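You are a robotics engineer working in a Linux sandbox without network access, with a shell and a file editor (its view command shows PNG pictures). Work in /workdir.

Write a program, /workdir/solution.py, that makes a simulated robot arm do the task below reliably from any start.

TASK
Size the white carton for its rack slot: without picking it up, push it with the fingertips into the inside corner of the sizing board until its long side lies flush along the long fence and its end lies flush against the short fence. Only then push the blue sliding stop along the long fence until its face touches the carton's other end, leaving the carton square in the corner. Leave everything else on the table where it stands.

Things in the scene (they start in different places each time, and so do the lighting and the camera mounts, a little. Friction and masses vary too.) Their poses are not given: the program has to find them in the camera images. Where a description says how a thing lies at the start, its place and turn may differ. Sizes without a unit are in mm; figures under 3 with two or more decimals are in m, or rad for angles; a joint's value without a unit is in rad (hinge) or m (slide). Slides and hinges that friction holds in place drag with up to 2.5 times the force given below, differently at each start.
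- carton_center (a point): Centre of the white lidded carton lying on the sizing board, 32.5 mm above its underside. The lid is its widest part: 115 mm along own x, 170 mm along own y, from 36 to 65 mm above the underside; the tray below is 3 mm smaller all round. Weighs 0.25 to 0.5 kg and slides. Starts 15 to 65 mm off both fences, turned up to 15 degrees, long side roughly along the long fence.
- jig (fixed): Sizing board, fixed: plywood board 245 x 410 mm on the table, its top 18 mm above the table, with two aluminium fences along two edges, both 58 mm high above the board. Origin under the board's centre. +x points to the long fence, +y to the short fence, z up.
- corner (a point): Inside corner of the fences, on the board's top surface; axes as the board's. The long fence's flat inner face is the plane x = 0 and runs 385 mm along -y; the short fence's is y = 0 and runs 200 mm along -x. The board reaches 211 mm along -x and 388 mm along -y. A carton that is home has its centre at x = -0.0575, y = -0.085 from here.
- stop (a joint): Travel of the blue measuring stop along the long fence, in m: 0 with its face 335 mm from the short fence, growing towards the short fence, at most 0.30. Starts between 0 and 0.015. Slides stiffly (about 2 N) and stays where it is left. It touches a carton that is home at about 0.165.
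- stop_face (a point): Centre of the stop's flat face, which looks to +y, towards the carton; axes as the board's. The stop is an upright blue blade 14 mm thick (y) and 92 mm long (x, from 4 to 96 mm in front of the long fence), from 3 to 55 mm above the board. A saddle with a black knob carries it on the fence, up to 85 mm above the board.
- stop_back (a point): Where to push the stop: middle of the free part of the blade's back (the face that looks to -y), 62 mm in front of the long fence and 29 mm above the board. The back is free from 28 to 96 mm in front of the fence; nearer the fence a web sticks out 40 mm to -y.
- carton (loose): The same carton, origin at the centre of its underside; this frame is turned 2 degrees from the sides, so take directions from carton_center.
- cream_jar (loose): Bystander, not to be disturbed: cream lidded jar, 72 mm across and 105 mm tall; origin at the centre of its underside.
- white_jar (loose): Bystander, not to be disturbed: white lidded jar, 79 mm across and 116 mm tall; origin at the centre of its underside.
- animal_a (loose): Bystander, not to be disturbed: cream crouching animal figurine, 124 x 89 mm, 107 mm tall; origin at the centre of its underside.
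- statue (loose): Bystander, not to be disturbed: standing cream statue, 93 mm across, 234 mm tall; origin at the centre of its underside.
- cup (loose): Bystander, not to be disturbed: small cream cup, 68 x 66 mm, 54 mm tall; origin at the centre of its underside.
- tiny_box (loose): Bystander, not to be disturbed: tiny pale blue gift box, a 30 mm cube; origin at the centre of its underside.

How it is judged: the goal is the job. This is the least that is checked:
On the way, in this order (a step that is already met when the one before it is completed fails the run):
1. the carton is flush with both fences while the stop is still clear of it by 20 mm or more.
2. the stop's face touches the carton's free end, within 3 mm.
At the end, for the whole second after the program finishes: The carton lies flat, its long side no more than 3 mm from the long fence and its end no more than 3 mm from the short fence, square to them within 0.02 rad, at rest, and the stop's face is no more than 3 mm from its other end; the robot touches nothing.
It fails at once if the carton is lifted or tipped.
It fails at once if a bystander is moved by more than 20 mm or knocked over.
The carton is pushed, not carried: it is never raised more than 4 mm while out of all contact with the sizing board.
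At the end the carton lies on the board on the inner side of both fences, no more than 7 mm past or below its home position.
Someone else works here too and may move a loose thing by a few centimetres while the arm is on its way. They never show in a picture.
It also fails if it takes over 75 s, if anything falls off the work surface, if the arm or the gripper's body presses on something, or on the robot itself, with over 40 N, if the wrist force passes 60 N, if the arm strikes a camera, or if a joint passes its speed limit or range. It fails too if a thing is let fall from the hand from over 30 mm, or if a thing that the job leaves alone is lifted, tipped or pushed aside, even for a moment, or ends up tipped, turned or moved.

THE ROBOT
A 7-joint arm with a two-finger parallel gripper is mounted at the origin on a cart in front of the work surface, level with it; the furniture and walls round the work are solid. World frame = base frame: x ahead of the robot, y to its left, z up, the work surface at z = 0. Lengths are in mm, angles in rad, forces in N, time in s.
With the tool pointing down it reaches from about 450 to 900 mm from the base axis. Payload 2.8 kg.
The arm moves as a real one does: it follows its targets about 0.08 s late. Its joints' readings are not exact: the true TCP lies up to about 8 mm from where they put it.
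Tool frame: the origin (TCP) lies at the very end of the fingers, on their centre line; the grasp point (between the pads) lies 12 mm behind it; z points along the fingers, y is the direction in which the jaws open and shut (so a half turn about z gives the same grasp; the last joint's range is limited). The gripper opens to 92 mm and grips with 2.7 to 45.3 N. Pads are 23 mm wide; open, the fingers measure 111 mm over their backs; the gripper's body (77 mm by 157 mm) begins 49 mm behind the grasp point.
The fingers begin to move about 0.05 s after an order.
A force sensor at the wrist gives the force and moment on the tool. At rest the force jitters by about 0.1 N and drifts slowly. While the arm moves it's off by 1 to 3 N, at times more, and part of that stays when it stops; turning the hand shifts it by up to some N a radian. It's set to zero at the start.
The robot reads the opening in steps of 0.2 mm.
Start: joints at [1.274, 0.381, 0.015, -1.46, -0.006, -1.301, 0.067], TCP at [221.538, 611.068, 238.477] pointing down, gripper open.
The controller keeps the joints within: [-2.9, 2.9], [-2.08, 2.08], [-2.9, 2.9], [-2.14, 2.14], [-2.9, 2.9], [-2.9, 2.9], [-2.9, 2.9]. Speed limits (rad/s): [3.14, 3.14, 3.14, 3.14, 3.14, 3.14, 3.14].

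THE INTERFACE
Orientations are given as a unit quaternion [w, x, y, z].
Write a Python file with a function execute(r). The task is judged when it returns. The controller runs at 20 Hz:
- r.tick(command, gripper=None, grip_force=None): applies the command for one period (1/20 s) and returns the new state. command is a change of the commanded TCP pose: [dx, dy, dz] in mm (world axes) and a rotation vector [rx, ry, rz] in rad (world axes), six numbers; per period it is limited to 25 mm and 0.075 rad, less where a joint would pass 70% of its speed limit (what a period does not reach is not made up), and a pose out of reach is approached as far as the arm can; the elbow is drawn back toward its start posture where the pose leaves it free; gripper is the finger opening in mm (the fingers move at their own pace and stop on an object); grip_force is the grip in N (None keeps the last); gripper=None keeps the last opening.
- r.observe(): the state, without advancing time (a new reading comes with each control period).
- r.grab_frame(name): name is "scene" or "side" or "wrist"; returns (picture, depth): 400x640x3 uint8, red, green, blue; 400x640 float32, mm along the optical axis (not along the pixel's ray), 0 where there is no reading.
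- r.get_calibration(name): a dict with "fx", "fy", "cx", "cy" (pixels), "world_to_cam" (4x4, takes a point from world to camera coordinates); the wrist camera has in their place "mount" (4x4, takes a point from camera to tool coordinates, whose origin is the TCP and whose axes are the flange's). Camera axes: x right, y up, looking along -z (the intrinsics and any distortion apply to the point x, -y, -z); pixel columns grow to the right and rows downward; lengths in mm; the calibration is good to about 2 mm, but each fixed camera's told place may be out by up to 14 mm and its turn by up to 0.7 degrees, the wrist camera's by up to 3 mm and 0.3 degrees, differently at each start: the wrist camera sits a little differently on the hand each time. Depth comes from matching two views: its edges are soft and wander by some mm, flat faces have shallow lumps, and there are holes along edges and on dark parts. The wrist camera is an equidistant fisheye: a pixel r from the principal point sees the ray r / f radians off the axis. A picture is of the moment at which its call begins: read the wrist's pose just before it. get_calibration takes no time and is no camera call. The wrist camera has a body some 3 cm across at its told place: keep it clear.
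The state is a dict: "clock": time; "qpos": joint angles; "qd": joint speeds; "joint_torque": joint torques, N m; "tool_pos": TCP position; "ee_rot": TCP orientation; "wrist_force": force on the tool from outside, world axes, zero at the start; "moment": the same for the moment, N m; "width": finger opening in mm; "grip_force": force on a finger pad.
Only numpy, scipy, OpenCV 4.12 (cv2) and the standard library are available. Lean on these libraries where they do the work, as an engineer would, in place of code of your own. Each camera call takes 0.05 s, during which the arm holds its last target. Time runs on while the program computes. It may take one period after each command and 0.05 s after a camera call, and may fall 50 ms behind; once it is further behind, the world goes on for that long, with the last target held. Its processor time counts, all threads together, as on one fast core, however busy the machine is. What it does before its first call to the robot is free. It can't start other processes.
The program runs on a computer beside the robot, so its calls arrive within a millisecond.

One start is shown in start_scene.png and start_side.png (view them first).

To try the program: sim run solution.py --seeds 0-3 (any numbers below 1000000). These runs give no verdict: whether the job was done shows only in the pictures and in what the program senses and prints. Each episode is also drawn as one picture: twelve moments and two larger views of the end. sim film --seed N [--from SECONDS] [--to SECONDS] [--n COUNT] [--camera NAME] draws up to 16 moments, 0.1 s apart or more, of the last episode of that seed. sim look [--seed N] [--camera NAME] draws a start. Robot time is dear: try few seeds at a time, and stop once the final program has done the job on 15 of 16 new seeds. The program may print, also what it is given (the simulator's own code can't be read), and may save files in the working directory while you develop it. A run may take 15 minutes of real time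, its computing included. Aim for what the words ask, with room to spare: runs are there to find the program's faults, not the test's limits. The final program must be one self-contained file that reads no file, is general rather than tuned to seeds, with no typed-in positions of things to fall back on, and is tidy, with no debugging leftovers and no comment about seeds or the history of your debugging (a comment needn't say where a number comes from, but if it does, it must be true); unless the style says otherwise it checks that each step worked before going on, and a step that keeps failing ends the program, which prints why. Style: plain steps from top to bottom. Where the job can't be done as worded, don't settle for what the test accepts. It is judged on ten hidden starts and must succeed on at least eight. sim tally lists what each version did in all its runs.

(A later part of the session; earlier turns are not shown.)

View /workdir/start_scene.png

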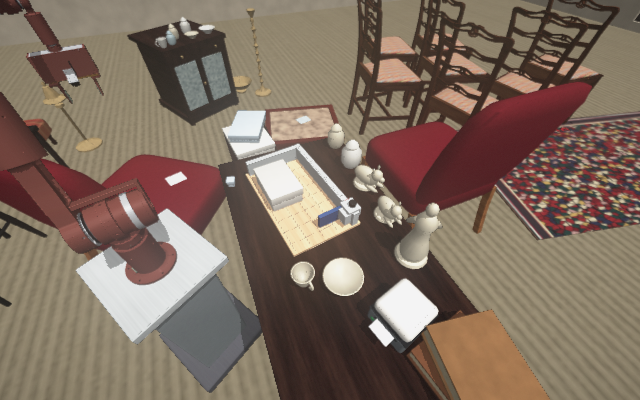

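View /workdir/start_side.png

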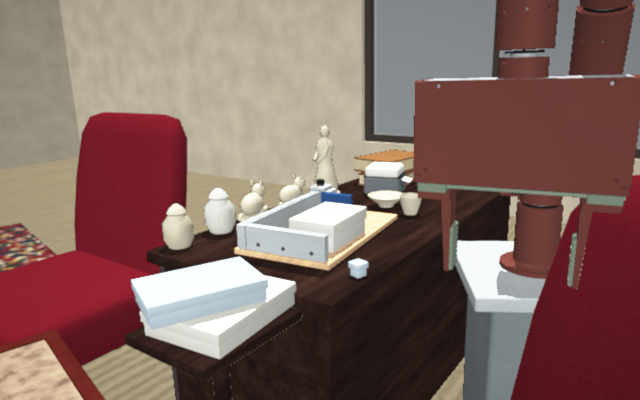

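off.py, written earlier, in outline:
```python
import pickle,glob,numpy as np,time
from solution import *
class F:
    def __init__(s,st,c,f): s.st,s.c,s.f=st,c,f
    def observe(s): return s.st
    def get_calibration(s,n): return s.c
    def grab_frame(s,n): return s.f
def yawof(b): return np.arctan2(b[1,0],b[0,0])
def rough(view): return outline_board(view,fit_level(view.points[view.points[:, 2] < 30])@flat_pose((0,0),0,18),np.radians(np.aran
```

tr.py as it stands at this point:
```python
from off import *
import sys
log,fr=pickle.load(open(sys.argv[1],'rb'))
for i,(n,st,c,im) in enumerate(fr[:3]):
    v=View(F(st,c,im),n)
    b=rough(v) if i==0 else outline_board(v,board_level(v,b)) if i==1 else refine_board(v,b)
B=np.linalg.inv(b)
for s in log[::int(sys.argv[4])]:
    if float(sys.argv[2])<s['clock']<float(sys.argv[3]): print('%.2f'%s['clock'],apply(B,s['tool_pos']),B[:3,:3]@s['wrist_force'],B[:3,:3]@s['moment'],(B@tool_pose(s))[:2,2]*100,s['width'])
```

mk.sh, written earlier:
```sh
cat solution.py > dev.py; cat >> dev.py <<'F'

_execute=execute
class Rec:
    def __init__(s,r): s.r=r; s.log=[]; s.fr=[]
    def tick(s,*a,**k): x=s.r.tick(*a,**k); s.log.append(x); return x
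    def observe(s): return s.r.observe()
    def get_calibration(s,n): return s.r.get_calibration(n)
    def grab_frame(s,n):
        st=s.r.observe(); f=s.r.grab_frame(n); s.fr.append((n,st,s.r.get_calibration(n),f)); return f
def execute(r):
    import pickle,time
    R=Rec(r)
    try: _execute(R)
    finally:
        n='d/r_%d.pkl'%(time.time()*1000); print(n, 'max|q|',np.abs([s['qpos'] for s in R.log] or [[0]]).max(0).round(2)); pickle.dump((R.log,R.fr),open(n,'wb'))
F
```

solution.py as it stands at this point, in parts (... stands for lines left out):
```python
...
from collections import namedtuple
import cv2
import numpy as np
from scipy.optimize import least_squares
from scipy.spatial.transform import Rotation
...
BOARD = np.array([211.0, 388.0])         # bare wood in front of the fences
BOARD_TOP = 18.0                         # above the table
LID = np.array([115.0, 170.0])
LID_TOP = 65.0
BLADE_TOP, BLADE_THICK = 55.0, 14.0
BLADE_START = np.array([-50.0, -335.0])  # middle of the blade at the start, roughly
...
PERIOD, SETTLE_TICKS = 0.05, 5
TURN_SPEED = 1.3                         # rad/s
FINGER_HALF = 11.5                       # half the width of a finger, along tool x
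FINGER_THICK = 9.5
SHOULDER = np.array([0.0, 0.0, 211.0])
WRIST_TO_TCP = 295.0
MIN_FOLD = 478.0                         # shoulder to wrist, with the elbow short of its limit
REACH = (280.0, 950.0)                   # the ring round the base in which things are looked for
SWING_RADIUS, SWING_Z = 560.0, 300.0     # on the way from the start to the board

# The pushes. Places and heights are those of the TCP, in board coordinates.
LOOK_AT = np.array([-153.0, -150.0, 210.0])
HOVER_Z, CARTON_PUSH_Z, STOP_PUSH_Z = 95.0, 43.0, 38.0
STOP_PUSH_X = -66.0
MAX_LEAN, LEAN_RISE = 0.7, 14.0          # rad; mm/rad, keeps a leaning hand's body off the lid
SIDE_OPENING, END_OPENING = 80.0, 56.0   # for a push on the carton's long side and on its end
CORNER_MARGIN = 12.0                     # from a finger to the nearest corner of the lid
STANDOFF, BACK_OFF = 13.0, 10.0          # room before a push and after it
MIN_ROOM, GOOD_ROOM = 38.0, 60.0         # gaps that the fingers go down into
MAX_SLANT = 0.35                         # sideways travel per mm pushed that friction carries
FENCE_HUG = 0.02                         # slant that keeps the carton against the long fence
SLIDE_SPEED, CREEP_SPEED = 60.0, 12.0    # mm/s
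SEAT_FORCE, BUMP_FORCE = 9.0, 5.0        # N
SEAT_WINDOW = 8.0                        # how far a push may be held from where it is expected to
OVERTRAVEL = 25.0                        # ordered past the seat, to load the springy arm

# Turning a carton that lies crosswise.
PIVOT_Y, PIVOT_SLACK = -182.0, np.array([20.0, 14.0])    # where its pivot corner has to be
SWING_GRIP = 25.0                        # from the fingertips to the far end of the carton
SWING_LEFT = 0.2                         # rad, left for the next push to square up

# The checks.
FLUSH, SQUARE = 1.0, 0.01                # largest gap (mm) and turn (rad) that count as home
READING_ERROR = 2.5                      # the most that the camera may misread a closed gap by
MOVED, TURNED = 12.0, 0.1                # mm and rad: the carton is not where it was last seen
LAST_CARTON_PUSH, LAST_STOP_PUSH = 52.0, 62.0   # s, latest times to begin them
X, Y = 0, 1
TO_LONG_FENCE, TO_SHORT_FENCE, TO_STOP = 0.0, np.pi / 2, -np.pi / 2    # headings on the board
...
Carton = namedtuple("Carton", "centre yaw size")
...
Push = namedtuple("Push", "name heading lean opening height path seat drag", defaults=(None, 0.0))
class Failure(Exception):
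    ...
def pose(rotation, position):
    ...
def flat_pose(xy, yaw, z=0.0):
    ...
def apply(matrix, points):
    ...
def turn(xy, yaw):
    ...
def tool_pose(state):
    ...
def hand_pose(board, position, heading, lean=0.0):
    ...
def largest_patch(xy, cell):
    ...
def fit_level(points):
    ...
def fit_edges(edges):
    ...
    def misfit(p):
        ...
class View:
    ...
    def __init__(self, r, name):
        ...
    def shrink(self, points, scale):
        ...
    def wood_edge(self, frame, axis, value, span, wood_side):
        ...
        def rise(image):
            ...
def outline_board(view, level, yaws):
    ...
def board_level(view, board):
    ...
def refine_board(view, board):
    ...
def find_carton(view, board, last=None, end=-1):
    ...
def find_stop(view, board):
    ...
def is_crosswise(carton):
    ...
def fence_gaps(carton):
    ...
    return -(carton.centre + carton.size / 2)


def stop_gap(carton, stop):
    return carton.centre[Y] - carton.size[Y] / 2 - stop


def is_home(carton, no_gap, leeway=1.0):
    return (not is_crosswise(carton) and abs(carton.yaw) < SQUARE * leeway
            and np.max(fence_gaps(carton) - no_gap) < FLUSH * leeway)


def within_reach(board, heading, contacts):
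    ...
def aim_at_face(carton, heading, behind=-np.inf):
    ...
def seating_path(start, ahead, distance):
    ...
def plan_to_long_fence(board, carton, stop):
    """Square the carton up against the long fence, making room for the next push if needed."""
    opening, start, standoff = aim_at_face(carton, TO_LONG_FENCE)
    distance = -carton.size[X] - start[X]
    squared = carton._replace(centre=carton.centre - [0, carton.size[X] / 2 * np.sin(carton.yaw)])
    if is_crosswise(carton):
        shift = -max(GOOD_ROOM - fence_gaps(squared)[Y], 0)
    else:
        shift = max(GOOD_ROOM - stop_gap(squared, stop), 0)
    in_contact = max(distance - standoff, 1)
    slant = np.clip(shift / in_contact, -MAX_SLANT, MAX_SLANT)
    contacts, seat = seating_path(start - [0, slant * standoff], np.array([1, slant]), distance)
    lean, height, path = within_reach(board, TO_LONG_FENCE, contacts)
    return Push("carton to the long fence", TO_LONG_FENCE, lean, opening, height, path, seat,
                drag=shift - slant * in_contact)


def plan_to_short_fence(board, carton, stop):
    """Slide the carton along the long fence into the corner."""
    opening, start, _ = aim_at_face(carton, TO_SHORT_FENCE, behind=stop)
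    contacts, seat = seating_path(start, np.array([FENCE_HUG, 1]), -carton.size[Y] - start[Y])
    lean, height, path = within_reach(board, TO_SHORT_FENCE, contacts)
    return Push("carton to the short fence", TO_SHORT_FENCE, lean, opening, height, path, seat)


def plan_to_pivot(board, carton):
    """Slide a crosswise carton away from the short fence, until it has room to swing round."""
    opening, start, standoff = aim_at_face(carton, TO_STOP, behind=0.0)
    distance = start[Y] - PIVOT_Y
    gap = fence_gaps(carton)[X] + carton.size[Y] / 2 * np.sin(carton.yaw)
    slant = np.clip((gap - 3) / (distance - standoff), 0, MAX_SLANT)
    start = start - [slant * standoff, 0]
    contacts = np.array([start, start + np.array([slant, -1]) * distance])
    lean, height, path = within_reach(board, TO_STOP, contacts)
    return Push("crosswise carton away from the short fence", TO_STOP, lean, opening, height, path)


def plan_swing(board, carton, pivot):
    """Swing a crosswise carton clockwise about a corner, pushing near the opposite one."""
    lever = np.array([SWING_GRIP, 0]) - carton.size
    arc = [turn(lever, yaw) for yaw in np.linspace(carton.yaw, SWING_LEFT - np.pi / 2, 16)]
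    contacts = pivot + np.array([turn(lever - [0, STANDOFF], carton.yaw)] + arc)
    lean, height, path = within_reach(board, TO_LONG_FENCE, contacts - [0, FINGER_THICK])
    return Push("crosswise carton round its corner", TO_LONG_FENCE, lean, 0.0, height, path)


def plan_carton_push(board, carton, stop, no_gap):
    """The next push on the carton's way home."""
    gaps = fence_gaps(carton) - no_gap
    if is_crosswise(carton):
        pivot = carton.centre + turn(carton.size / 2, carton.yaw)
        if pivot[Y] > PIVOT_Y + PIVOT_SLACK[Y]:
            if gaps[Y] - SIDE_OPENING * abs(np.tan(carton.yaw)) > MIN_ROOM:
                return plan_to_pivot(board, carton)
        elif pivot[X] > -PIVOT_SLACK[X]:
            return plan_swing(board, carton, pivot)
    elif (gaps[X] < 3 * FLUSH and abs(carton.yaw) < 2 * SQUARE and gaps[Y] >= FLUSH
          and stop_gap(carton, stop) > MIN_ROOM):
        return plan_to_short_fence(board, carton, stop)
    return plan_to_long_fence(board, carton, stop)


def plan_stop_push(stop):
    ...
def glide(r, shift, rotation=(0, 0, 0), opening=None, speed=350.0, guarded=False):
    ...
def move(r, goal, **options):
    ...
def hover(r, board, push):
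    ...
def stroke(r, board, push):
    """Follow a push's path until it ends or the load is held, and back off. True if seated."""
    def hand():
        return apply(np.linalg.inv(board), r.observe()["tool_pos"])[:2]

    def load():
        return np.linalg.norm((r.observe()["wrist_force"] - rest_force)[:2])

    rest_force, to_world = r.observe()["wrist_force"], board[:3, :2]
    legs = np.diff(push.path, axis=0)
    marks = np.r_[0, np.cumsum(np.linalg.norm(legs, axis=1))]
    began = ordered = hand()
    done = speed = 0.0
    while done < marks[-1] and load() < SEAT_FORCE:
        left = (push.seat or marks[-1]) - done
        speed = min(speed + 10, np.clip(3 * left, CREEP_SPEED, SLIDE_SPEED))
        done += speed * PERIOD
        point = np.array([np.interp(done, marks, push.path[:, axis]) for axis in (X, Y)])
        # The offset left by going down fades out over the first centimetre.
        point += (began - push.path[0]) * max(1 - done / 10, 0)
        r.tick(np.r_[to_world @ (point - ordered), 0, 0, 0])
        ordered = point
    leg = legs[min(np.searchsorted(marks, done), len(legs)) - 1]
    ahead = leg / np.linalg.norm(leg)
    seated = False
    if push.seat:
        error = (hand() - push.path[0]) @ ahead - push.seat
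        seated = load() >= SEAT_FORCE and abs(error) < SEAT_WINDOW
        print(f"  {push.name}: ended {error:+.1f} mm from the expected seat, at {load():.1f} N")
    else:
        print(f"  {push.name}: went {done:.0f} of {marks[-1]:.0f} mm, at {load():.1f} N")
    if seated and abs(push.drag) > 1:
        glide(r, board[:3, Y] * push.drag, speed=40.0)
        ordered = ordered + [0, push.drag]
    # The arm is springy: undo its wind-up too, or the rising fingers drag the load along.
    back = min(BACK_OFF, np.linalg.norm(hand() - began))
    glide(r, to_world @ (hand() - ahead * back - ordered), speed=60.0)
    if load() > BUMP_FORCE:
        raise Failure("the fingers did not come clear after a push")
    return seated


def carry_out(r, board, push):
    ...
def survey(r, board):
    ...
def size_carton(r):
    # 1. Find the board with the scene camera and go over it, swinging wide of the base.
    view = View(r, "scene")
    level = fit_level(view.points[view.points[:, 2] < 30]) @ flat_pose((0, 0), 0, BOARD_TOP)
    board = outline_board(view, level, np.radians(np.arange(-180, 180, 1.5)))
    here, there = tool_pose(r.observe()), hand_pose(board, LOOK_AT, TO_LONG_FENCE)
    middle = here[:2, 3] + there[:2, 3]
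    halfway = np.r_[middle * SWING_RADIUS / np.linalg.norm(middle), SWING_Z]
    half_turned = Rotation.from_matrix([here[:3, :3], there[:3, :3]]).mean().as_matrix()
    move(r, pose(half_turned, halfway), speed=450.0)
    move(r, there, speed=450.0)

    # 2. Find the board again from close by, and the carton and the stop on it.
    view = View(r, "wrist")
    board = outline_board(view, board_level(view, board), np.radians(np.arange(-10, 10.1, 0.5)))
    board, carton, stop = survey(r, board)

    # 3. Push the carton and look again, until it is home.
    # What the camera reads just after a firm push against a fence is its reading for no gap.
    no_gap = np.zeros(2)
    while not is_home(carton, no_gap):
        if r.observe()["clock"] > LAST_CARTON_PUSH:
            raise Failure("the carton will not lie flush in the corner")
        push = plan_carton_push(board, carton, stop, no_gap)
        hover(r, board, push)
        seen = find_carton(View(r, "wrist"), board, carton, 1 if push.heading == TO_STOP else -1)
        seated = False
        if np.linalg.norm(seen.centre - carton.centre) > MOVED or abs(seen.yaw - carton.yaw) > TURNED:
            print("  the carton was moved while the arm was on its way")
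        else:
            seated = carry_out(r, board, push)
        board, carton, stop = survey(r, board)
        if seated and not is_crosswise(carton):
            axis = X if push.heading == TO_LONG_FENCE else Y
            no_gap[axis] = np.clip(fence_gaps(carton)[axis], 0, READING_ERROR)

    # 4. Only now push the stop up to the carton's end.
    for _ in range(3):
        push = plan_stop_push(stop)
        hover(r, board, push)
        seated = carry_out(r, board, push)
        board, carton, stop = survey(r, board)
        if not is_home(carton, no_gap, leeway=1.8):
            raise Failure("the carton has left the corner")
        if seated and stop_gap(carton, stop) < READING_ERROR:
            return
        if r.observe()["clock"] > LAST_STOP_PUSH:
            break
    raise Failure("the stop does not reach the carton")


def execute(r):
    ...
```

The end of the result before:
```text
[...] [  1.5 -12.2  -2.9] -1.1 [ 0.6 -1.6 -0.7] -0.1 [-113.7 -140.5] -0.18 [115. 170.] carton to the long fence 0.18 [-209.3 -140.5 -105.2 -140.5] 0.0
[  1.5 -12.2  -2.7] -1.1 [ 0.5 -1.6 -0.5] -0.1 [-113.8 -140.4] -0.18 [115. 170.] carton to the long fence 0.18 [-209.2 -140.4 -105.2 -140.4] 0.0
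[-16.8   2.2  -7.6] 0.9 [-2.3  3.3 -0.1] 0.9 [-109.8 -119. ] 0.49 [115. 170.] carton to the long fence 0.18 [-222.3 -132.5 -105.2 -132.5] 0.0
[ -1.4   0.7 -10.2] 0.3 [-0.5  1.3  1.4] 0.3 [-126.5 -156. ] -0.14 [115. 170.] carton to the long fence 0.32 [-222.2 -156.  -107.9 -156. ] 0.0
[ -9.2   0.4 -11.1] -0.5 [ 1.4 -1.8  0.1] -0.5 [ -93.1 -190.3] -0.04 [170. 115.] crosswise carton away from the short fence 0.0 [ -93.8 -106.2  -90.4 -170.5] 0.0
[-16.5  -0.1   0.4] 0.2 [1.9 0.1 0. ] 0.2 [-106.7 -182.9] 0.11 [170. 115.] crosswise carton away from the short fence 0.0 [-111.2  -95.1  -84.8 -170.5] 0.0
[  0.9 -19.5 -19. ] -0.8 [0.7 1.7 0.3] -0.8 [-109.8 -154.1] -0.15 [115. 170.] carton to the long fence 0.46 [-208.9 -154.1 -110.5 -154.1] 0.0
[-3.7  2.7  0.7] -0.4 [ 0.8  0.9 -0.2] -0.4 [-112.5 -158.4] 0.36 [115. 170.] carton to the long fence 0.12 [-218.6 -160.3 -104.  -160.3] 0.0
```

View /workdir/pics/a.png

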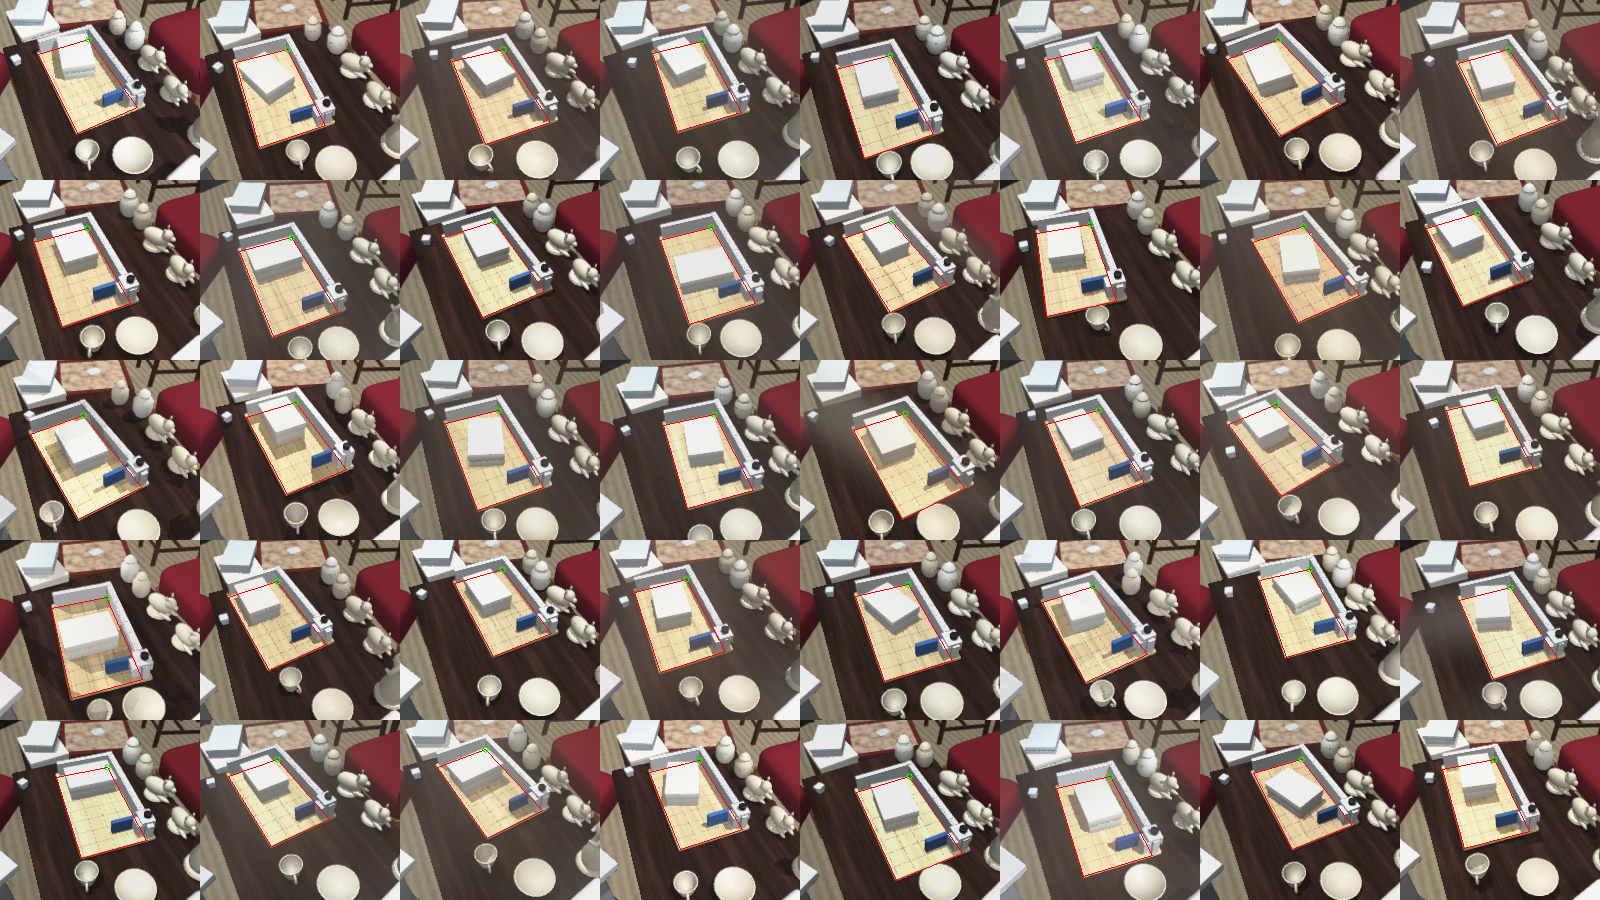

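```bash
cd /workdir; sh mk.sh; sim run dev.py --seeds 9,62,66
```

```text
seed 9: ran (51.29 s, 0.64 s of it while the program computed)
  peaks (forces smoothed over 0.04 s; joint_speed as a share of its limit): {'wrist_N': 11.42, 'joint_speed': 0.57}
  printed:
    4.2 s: carton crosswise, 21.7 mm from the long fence, 125.4 mm from the short one, 94.7 mm from the stop, turned 0.117 rad
      crosswise carton away from the short fence: went 81 of 80 mm, at 1.7 N
    13.0 s: carton crosswise, 10.1 mm from the long fence, 181.1 mm from the short one, 35.5 mm from the stop, turned -0.002 rad
      crosswise carton round its corner: went 267 of 266 mm, at 0.5 N
    22.5 s: carton 39.2 mm from the long fence, 105.0 mm from the short one, 60.0 mm from the stop, turned 0.401 rad
      carton to the long fence: ended -0.5 mm from the expected seat, at 9.9 N
    29.0 s: carton 0.5 mm from the long fence, 110.7 mm from the short one, 53.9 mm from the stop, turned 0.000 rad
      carton to the short fence: ended -0.1 mm from the expected seat, at 9.7 N
    39.1 s: carton 0.8 mm from the long fence, 0.6 mm from the short one, 164.0 mm from the stop, turned 0.002 rad
      stop to the carton: ended -0.0 mm from the expected seat, at 9.5 N
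    50.0 s: carton 1.0 mm from the long fence, 0.1 mm from the short one, -0.7 mm from the stop, turned 0.004 rad
    Done: the carton is square in the corner and the stop touches its end.
    d/r_1799221598241.pkl max|q| [1.27 0.41 0.61 2.06 0.25 1.37 1.84]
seed 62: ran (57.5 s, 0.95 s of it while the program computed)
  peaks (forces smoothed over 0.04 s; joint_speed as a share of its limit): {'wrist_N': 22.14, 'joint_speed': 0.54}
  printed:
    4.4 s: carton crosswise, 12.6 mm from the long fence, 35.6 mm from the short one, 170.6 mm from the stop, turned -0.004 rad
      carton to the long fence: ended -1.1 mm from the expected seat, at 10.3 N
    11.4 s: carton crosswise, 2.4 mm from the long fence, 46.0 mm from the short one, 160.0 mm from the stop, turned 0.047 rad
      crosswise carton away from the short fence: went 149 of 149 mm, at 3.1 N
    21.2 s: carton crosswise, 4.3 mm from the long fence, 179.7 mm from the short one, 26.3 mm from the stop, turned -0.006 rad
      crosswise carton round its corner: went 266 of 265 mm, at 0.4 N
    30.8 s: carton 31.4 mm from the long fence, 78.3 mm from the short one, 72.8 mm from the stop, turned 0.017 rad
      carton to the long fence: ended -0.5 mm from the expected seat, at 9.5 N
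    36.7 s: carton 0.3 mm from the long fence, 79.8 mm from the short one, 71.0 mm from the stop, turned -0.003 rad
      carton to the short fence: ended -1.9 mm from the expected seat, at 9.1 N
    45.9 s: carton 0.3 mm from the long fence, 0.9 mm from the short one, 150.2 mm from the stop, turned -0.004 rad
      stop to the carton: ended -2.2 mm from the expected seat, at 9.1 N
    56.1 s: carton 0.2 mm from the long fence, 0.4 mm from the short one, -0.1 mm from the stop, turned -0.001 rad
    Done: the carton is square in the corner and the stop touches its end.
    d/r_1799221603351.pkl max|q| [1.27 0.46 0.52 2.09 0.14 1.38 2.05]
seed 66: ran (33.5 s, 0.6 s of it while the program computed)
  peaks (forces smoothed over 0.04 s; joint_speed as a share of its limit): {'wrist_N': 19.35, 'joint_speed': 0.53}
  printed:
    4.4 s: carton 61.2 mm from the long fence, 113.3 mm from the short one, 43.7 mm from the stop, turned 0.374 rad
      carton to the long fence: ended -2.5 mm from the expected seat, at 9.2 N
    11.9 s: carton 0.6 mm from the long fence, 110.6 mm from the short one, 46.6 mm from the stop, turned -0.001 rad
      carton to the short fence: ended -3.4 mm from the expected seat, at 9.3 N
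    21.7 s: carton 0.7 mm from the long fence, -0.0 mm from the short one, 156.8 mm from the stop, turned 0.003 rad
      stop to the carton: ended -3.5 mm from the expected seat, at 9.5 N
    32.2 s: carton 0.5 mm from the long fence, 0.4 mm from the short one, -0.8 mm from the stop, turned -0.000 rad
    Done: the carton is square in the corner and the stop touches its end.
    d/r_1799221551173.pkl max|q| [1.27 0.43 0.52 2.04 0.19 1.38 1.71]
seed 9 drawn, picture: /workdir/pics/film_81_9.png
seed 62 drawn, picture: /workdir/pics/film_81_62.png
seed 66 drawn, picture: /workdir/pics/film_81_66.png
3 run
```

```bash
cd /workdir; cat > tr.py <<'E'
from off import *
import sys
log,fr=pickle.load(open(sys.argv[1],'rb'))
B=np.linalg.inv(boards(fr)[2])
for s in log[::int(sys.argv[4])]:
    if float(sys.argv[2])<s['clock']<float(sys.argv[3]): print('%.2f'%s['clock'],apply(B,s['tool_pos']),B[:3,:3]@s['wrist_force'])
E
python3 tr.py d/r_1799221598241.pkl 14.8 21.5 3; echo;python3 tr.py d/r_1799221603351.pkl 7.2 10.3 2; echo;python3 tr.py d/r_1799221551173.pkl 6.5 11 2; sim film --seed 9 --from 15.3 --to 21 --n 16 --camera wrist
```

```text
14.81 [-175.4 -318.7   53.6] [ 0.1 -0.9  0. ]
14.96 [-175.7 -319.4   49.5] [-0.2 -0.3 -0.3]
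15.11 [-175.8 -319.8   48.9] [-0.5 -0.4 -0. ]
15.26 [-175.7 -318.3   48.6] [-0.4 -0.7 -0.4]
15.41 [-174.6 -313.    48.9] [-0.5 -0.9 -0.7]
15.56 [-175.4 -303.9   49.2] [-0.5 -0.8 -0.4]
15.71 [-180.7 -296.2   49.5] [-0.1 -1.1 -0.5]
15.86 [-185.5 -288.4   49.5] [-0.  -1.3  0.3]
16.01 [-190.  -280.5   49.5] [-0.5 -1.1 -0.1]
16.16 [-194.2 -272.6   49.5] [-0.2 -1.1  0.1]
16.31 [-198.1 -264.4   49.4] [-0.2 -1.1  0.4]
16.46 [-201.5 -256.1   49.4] [-0.5 -0.2  0. ]
16.61 [-204.6 -247.6   49.4] [-0.  -0.9 -0.3]
16.76 [-207.1 -239.    49.3] [-0.9 -1.8  0. ]
16.91 [-209.4 -230.3   49.3] [-0.7 -1.6 -0.4]
17.06 [-211.  -221.4   49.3] [-0.7 -1.6 -0.4]
17.21 [-212.4 -212.5   49.3] [-1.  -1.6  0.6]
17.36 [-213.2 -203.6   49.3] [-0.5 -2.4 -0.6]
17.51 [-213.8 -194.6   49.2] [-0.3 -1.7 -0.1]
17.66 [-214.7 -185.9   48.6] [-0.2 -1.6  0.3]
17.81 [-214.4 -176.8   48.8] [-0.9 -1.5 -0.2]
17.96 [-212.6 -167.6   49.7] [ 0.  -0.7  0.4]
18.11 [-211.  -158.7   49.8] [-0.8 -2.  -0.7]
18.26 [-209.4 -149.9   49.4] [-1.  -1.3  1.1]
18.41 [-207.1 -141.2   49.3] [-0.6 -1.6  0.1]
18.56 [-204.6 -132.6   49.2] [-1.2 -1.2  0.4]
18.71 [-201.4 -123.9   49.1] [ 0.4 -0.5 -0. ]
18.86 [-198.  -115.6   49.1] [-1.2  0.3  0.2]
19.01 [-194.2 -107.5   49.1] [-1.1 -0.7  0. ]
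19.16 [-190.1  -99.6   49.1] [-1.2 -2.  -0.2]
19.31 [-185.5  -91.9   49.1] [ 0.1 -0.3  1. ]
19.46 [-180.7  -84.5   49.1] [-0.4  0.3 -0. ]
19.61 [-177.   -78.5   49. ] [-1.1 -1.3 -0.2]
19.76 [-175.   -74.3   49.1] [-0.1 -0.5  0.4]
19.91 [-173.4  -72.3   49.1] [-0.2 -0.7 -0.1]
20.06 [-171.9  -71.8   49.1] [-0.1 -0.5 -0.5]
20.21 [-170.6  -70.9   49.1] [ 0.  -0.6 -0. ]
20.36 [-170.2  -71.4   48.9] [-0.1 -0.  -0.4]
20.51 [-173.8  -75.7   48.7] [ 0.5 -1.  -0.1]
20.66 [-175.7  -78.3   48.9] [-0.1 -0.5  0.1]
20.81 [-175.7  -78.9   49. ] [-0.1 -0.5 -0.2]
20.96 [-176.9  -79.1   52.6] [ 0.3 -1.2 -1. ]
21.11 [-177.3  -79.4   71.7] [-0.3 -0.6  0. ]
21.26 [-176.2  -78.5   91.6] [ 0.3 -0.3  0.1]
21.41 [-176.7  -77.2   95.5] [-0.3 -0.5 -0.1]

7.29 [-185.5  -95.9   42.6] [-1.6  1.1 -0.2]
7.39 [-184.1  -96.3   42.8] [-0.6  0.7 -1. ]
7.49 [-183.1  -96.8   42.7] [-2.4  1.1  0.4]
7.59 [-183.   -96.8   42.7] [-5.6  2.   3.5]
7.69 [-182.9  -96.9   42.7] [-8.6  2.5  5.6]
7.79 [-182.9  -97.    42.7] [-11.    3.    7.7]
7.89 [-182.9  -97.    42.7] [-11.6   3.7   8.2]
7.99 [-182.8  -97.2   42.6] [-13.1   5.9   9.3]
8.09 [-182.8  -97.4   42.7] [-14.    9.1   8.8]
8.19 [-183.2  -98.8   42.7] [-13.7  10.    7.6]
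8.29 [-183.7 -100.8   42.5] [-13.6  10.8   6.4]
8.39 [-184.3 -102.5   42.4] [-14.3  12.1   7. ]
8.49 [-184.9 -104.    42.4] [-15.6  13.2   8. ]
8.59 [-185.2 -104.8   42.4] [-16.1  13.5   8.1]
8.69 [-185.2 -104.9   42.4] [-15.9  13.5   7.9]
8.79 [-185.2 -104.9   42.4] [-16.   13.3   8. ]
8.89 [-185.2 -104.9   42.4] [-15.4  13.7   7.6]
8.99 [-185.7 -105.    42.4] [-12.1  10.    5.4]
9.09 [-186.3 -105.2   42.5] [-6.6  5.5  2. ]
9.19 [-187.1 -105.4   42.7] [-1.4  1.3 -0.2]
9.29 [-187.4 -104.5   43.1] [ 1.7  1.3 -0.7]
9.39 [-190.3 -103.5   43.1] [0.  0.7 0.5]
9.49 [-192.6 -102.1   43.1] [0.3 0.9 0.6]
9.59 [-193.4 -101.8   43.1] [0.3 0.5 0.2]
9.69 [-193.8 -102.1   43.1] [ 0.4  0.9 -0.3]
9.79 [-195.5 -103.1   45.9] [-0.7  0.3 -0.3]
9.89 [-196.5 -102.9   56.6] [-0.2  0.5  0.1]
9.99 [-195.9 -101.8   72. ] [ 1.9 -0.1 -0.9]
10.09 [-195.8 -101.2   85.9] [ 0.3 -0.9  0.5]
10.19 [-195.7 -100.    93.7] [0.5 1.2 0.4]
10.29 [-195.8 -100.4   94.6] [ 0.1  0.6 -0.1]

6.60 [-226.9 -205.4   44.5] [ 0.1 -0.4  0.3]
6.70 [-222.5 -204.    44.8] [-0.5 -0.8  0.6]
6.80 [-216.5 -202.1   45. ] [-0.1  0.3 -0.4]
6.90 [-212.7 -199.8   45.1] [-1.8 -0.6 -0.1]
7.00 [-206.1 -196.3   45. ] [-2.3  1.6  0.4]
7.10 [-199.7 -194.7   45.2] [-1.2  0.4 -0.8]
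7.20 [-193.7 -193.2   45.2] [-0.7  0.4 -0.1]
7.30 [-187.7 -191.5   45.3] [-0.6  0.3  0.1]
7.40 [-181.3 -189.8   45.2] [-0.8  0.6 -0.9]
7.50 [-175.5 -188.    45.3] [-1.4  0.5  0.2]
7.60 [-170.1 -186.    45.3] [-1.8 -0.5 -1. ]
7.70 [-164.5 -183.8   45.3] [-0.9  0.2 -0.6]
7.80 [-159.  -181.9   45.3] [-0.6  0.4 -0.1]
7.90 [-155.1 -180.6   45.5] [-1.6 -0.6 -0.9]
8.00 [-148.8 -179.3   45.4] [-0.7  0.8 -0.6]
8.10 [-143.2 -178.4   45.4] [-0.9 -0.3 -0.3]
8.20 [-139.5 -176.8   45.3] [-2.  -0.3 -1. ]
8.30 [-137.1 -175.3   45.3] [-1.6 -0.8 -1.4]
8.40 [-135.4 -174.2   45.4] [-1.1 -1.1 -1.1]
8.50 [-134.9 -174.    45.4] [-2.7 -1.5  0.4]
8.60 [-133.8 -173.9   45.3] [-2.9 -1.6  0.6]
8.70 [-132.9 -173.7   45.2] [-4.6 -2.5  1.7]
8.80 [-132.8 -173.7   45.1] [-6.8 -2.7  3.9]
8.90 [-132.8 -173.7   45.1] [-8.6 -3.2  6.5]
9.00 [-132.7 -173.7   45. ] [-10.4  -3.1   9.5]
9.10 [-132.7 -173.7   45. ] [-10.8  -6.7   9.7]
9.20 [-132.7 -173.4   45.1] [-11.5  -9.    9.7]
9.30 [-132.6 -173.3   45.2] [-13.2  -9.5   8.9]
9.40 [-132.6 -173.3   45.2] [-14.3  -9.2   9. ]
9.50 [-132.6 -173.4   45.2] [-13.7  -9.2   8.7]
9.60 [-132.7 -173.4   45.3] [-10.2  -7.1   5.8]
9.70 [-132.8 -173.3   45.2] [-4.3 -3.4  2.3]
9.80 [-132.9 -170.2   44.9] [-1.4  2.9  1.1]
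9.90 [-137.  -170.4   45.2] [ 0.7 -0.3  0.5]
10.00 [-139.9 -173.9   45.4] [-0.1 -0.9  0.6]
10.10 [-140.5 -176.1   45.4] [ 0.2 -0.5  0.8]
10.20 [-140.9 -176.7   45.4] [ 0.5 -0.2  0. ]
10.30 [-141.5 -176.7   46.2] [ 0.8  1.  -0.6]
10.40 [-143.8 -177.1   52.5] [0.5 0.2 0.1]
10.50 [-143.5 -177.    65.9] [ 1.   0.4 -1.1]
10.60 [-142.6 -176.6   80.9] [ 0.4  0.8 -0.4]
10.70 [-142.  -176.2   91.9] [-0.7 -0.2  0.7]
10.80 [-142.1 -175.6   95.2] [0.1 0.1 0.2]
10.90 [-142.2 -175.    95.2] [ 0.1 -0.1 -0. ]
picture: /workdir/pics/part_1_9.png
```

View /workdir/pics/part_1_9.png

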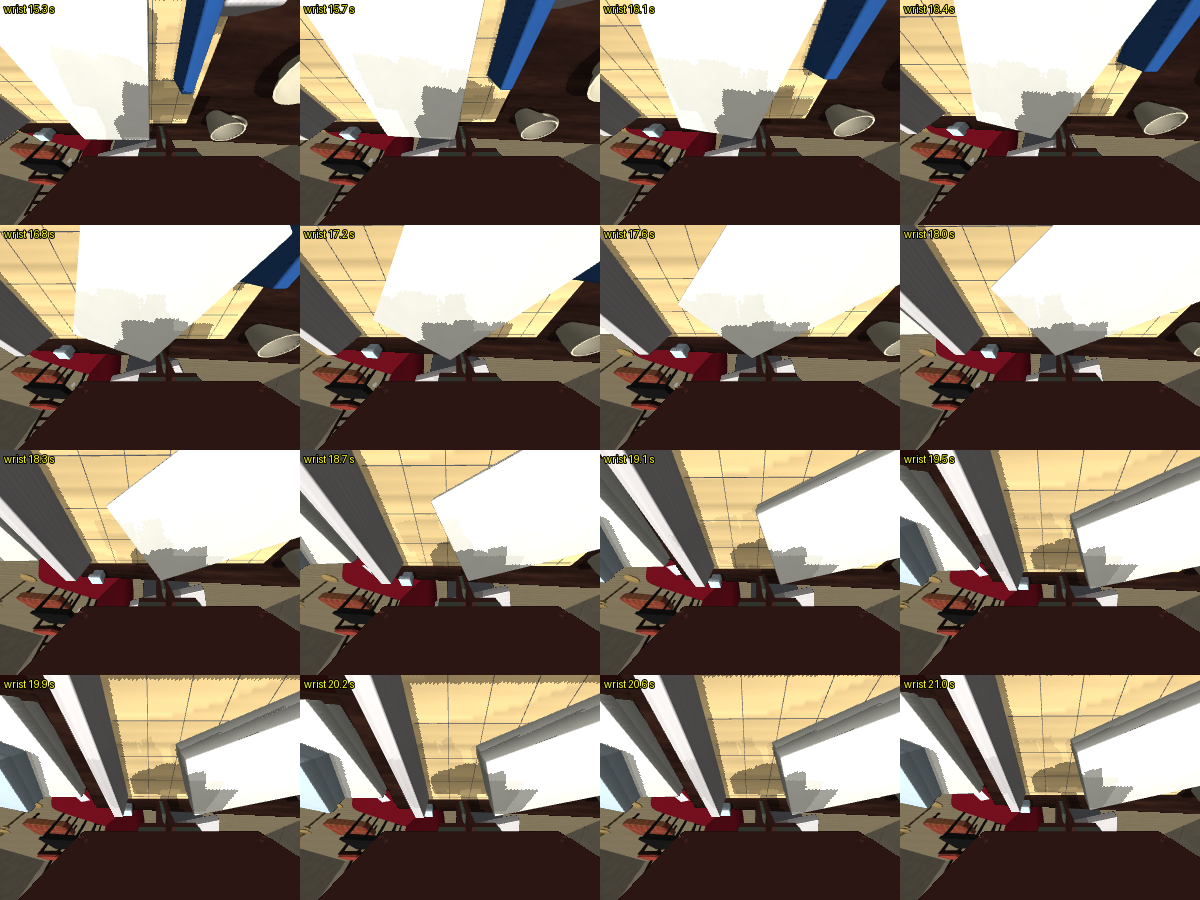

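```bash
cd /workdir; python3 - <<'E'
s=open('solution.py').read()
def rep(a,b):
    global s
    assert s.count(a)==1,a
    s=s.replace(a,b)
rep('''PIVOT_Y, PIVOT_SLACK = -182.0, np.array([20.0, 14.0])    # where its pivot corner has to be
SWING_GRIP = 25.0                        # from the fingertips to the far end of the carton
''','''PIVOT = np.array([42.0, 25.0])           # from its centre to the point about which it then turns
SWING_GAPS = np.array([10.0, 140.0])     # the gaps to the fences that leave it room to swing
SWING_SLACK = 22.0                       # how far it may be from having those gaps
SWING_GRIP = 28.0                        # from the fingertips to the carton's free end
''')
rep("MIN_ROOM, GOOD_ROOM = 38.0, 60.0         # gaps that the fingers go down into\n","MIN_ROOM, GOOD_ROOM = 36.0, 60.0         # gaps that the fingers go down into\nDRAG_WIND_UP = 12.0                      # the arm gives this much before a pressed carton slides\n")
a=s.index("    squared = carton._replace"); b=s.index("def plan_to_short_fence")
s=s[:a]+'''    squared = carton._replace(centre=carton.centre - [0, carton.size[X] / 2 * np.sin(carton.yaw)])
    room, away = (fence_gaps(squared)[Y], -1) if is_crosswise(carton) else (stop_gap(squared, stop), 1)
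    # Slant the push to gain room; if that is not enough, drag the carton along the fence after it.
    in_contact = max(distance - standoff, 1)
    slant = np.clip((GOOD_ROOM - room) / in_contact, 0, MAX_SLANT)
    room += slant * in_contact
    drag = GOOD_ROOM - room + DRAG_WIND_UP if room < MIN_ROOM + 5 else 0.0
    ahead = np.array([1, away * slant])
    contacts, seat = seating_path(start - [0, ahead[Y] * standoff], ahead, distance)
    lean, height, path = within_reach(board, TO_LONG_FENCE, contacts)
    return Push("carton to the long fence", TO_LONG_FENCE, lean, opening, height, path, seat,
                away * min(drag, MAX_DRAG))


'''+s[b:]
rep("DRAG_WIND_UP = 12.0                      # the arm gives this much before a pressed carton slides","DRAG_WIND_UP, MAX_DRAG = 12.0, 35.0      # the arm gives way before a pressed carton slides")
rep("def plan_to_pivot","def plan_swing_room")
rep('''    distance = start[Y] - PIVOT_Y
''','''    distance = start[Y] + SWING_GAPS[Y]
''')
rep("np.clip((gap - 3) /","np.clip((gap - SWING_GAPS[X]) /")
a=s.index("def plan_swing(board"); b=s.index("    elif (gaps[X] < 3")
s=s[:a]+'''def plan_swing(board, carton):
    """Swing a crosswise carton clockwise, the closed fingertips pushing near its free end."""
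    lever = np.array([SWING_GRIP, 0]) - carton.size / 2 - PIVOT
    arc = [turn(lever, yaw) for yaw in np.linspace(carton.yaw, SWING_LEFT - np.pi / 2, 16)]
    contacts = swing_pivot(carton) + np.array([turn(lever - [0, STANDOFF], carton.yaw)] + arc)
    lean, height, path = within_reach(board, TO_LONG_FENCE, contacts - [0, FINGER_THICK])
    return Push("crosswise carton round", TO_LONG_FENCE, lean, 0.0, height, path)


def plan_carton_push(board, carton, stop, no_gap):
    """The next push on the carton's way home."""
    gaps = fence_gaps(carton) - no_gap
    if is_crosswise(carton):
        off = swing_pivot(carton) - (PIVOT - SWING_GAPS - carton.size / 2)
        if off[Y] > SWING_SLACK:
            if gaps[Y] - SIDE_OPENING * abs(np.tan(carton.yaw)) > MIN_ROOM:
                return plan_swing_room(board, carton)
        elif off[X] > -SWING_SLACK:
            return plan_swing(board, carton)
'''+s[b:]
rep('''def is_home(''','''def swing_pivot(carton):
    return carton.centre + turn(PIVOT, carton.yaw)


def is_home(''')
rep("if seated and abs(push.drag) > 1:","if seated and push.drag:")
s=s.replace("SWING_RADIUS, SWING_Z = 560.0, 300.0     #","DETOUR_RADIUS, DETOUR_Z = 560.0, 300.0   #").replace("SWING_RADIUS","DETOUR_RADIUS").replace("SWING_Z","DETOUR_Z")
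open('solution.py','w').write(s)
E
sh mk.sh; sim run dev.py --seeds 6,52; cp dev.py dev2.py; echo "MIN_ROOM, GOOD_ROOM = 55.0, 75.0" >> dev2.py; sim run dev2.py --seeds 66
```

```text
seed 6: ran (55.28 s, 1.07 s of it while the program computed)
  peaks (forces smoothed over 0.04 s; joint_speed as a share of its limit): {'wrist_N': 17.43, 'joint_speed': 0.4}
  printed:
    4.2 s: carton crosswise, 20.9 mm from the long fence, 25.0 mm from the short one, 184.5 mm from the stop, turned 0.038 rad
      carton to the long fence: ended -0.0 mm from the expected seat, at 9.6 N
    12.0 s: carton crosswise, 1.5 mm from the long fence, 63.1 mm from the short one, 146.0 mm from the stop, turned 0.027 rad
      crosswise carton away from the short fence: went 91 of 91 mm, at 3.2 N
    20.9 s: carton crosswise, 3.2 mm from the long fence, 139.0 mm from the short one, 69.8 mm from the stop, turned -0.002 rad
      crosswise carton round: went 136 of 189 mm, at 9.4 N
    27.6 s: carton crosswise, 16.5 mm from the long fence, 73.2 mm from the short one, 135.9 mm from the stop, turned -0.725 rad
      carton to the long fence: ended -26.3 mm from the expected seat, at 11.1 N
    32.8 s: carton crosswise, 16.7 mm from the long fence, 74.2 mm from the short one, 135.2 mm from the stop, turned -0.716 rad
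      carton to the long fence: ended -25.5 mm from the expected seat, at 12.6 N
    38.1 s: carton crosswise, 16.9 mm from the long fence, 75.4 mm from the short one, 133.5 mm from the stop, turned -0.702 rad
      carton to the long fence: ended -25.6 mm from the expected seat, at 13.2 N
    43.3 s: carton crosswise, 17.1 mm from the long fence, 76.7 mm from the short one, 132.3 mm from the stop, turned -0.690 rad
      carton to the long fence: ended -25.6 mm from the expected seat, at 13.7 N
    48.6 s: carton crosswise, 17.1 mm from the long fence, 78.1 mm from the short one, 130.8 mm from the stop, turned -0.676 rad
      carton to the long fence: ended -25.6 mm from the expected seat, at 13.8 N
    53.9 s: carton crosswise, 17.2 mm from the long fence, 79.5 mm from the short one, 129.7 mm from the stop, turned -0.663 rad
    Stopped: the carton will not lie flush in the corner.
    d/r_1799221793999.pkl max|q| [1.27 0.38 0.6  2.06 0.34 1.37 2.04]
seed 52: ran (40.07 s, 0.57 s of it while the program computed)
  peaks (forces smoothed over 0.04 s; joint_speed as a share of its limit): {'wrist_N': 12.31, 'joint_speed': 0.58}
  printed:
    4.4 s: carton crosswise, 27.2 mm from the long fence, 141.2 mm from the short one, 74.1 mm from the stop, turned 0.028 rad
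      crosswise carton round: went 193 of 193 mm, at 1.5 N
    12.6 s: carton 48.2 mm from the long fence, 51.4 mm from the short one, 108.9 mm from the stop, turned 0.191 rad
      carton to the long fence: ended +1.2 mm from the expected seat, at 9.5 N
    18.9 s: carton 0.3 mm from the long fence, 64.9 mm from the short one, 95.5 mm from the stop, turned -0.000 rad
      carton to the short fence: ended -2.1 mm from the expected seat, at 9.3 N
    28.2 s: carton 0.5 mm from the long fence, 0.5 mm from the short one, 159.8 mm from the stop, turned 0.001 rad
      stop to the carton: ended -2.0 mm from the expected seat, at 9.6 N
    38.8 s: carton 0.2 mm from the long fence, 0.5 mm from the short one, -0.4 mm from the stop, turned 0.001 rad
    Done: the carton is square in the corner and the stop touches its end.
    d/r_1799221753847.pkl max|q| [1.27 0.43 0.65 2.05 0.32 1.37 1.78]
seed 6 drawn, picture: /workdir/pics/film_83_6.png
seed 52 drawn, picture: /workdir/pics/film_83_52.png
2 run
seed 66: ran (34.16 s, 0.61 s of it while the program computed)
  peaks (forces smoothed over 0.04 s; joint_speed as a share of its limit): {'wrist_N': 21.65, 'joint_speed': 0.53}
  printed:
    4.4 s: carton 61.2 mm from the long fence, 113.3 mm from the short one, 43.7 mm from the stop, turned 0.374 rad
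      carton to the long fence: ended -2.5 mm from the expected seat, at 9.2 N
    12.8 s: carton 1.3 mm from the long fence, 85.3 mm from the short one, 71.5 mm from the stop, turned -0.008 rad
      carton to the short fence: ended -3.3 mm from the expected seat, at 9.3 N
    22.4 s: carton 0.7 mm from the long fence, 0.1 mm from the short one, 156.9 mm from the stop, turned 0.001 rad
      stop to the carton: ended -3.5 mm from the expected seat, at 9.4 N
    32.9 s: carton 0.5 mm from the long fence, 0.3 mm from the short one, -0.9 mm from the stop, turned -0.001 rad
    Done: the carton is square in the corner and the stop touches its end.
    d/r_1799221879801.pkl max|q| [1.27 0.43 0.52 2.04 0.19 1.38 1.71]
seed 66 drawn, picture: /workdir/pics/film_84_66.png
1 run
```

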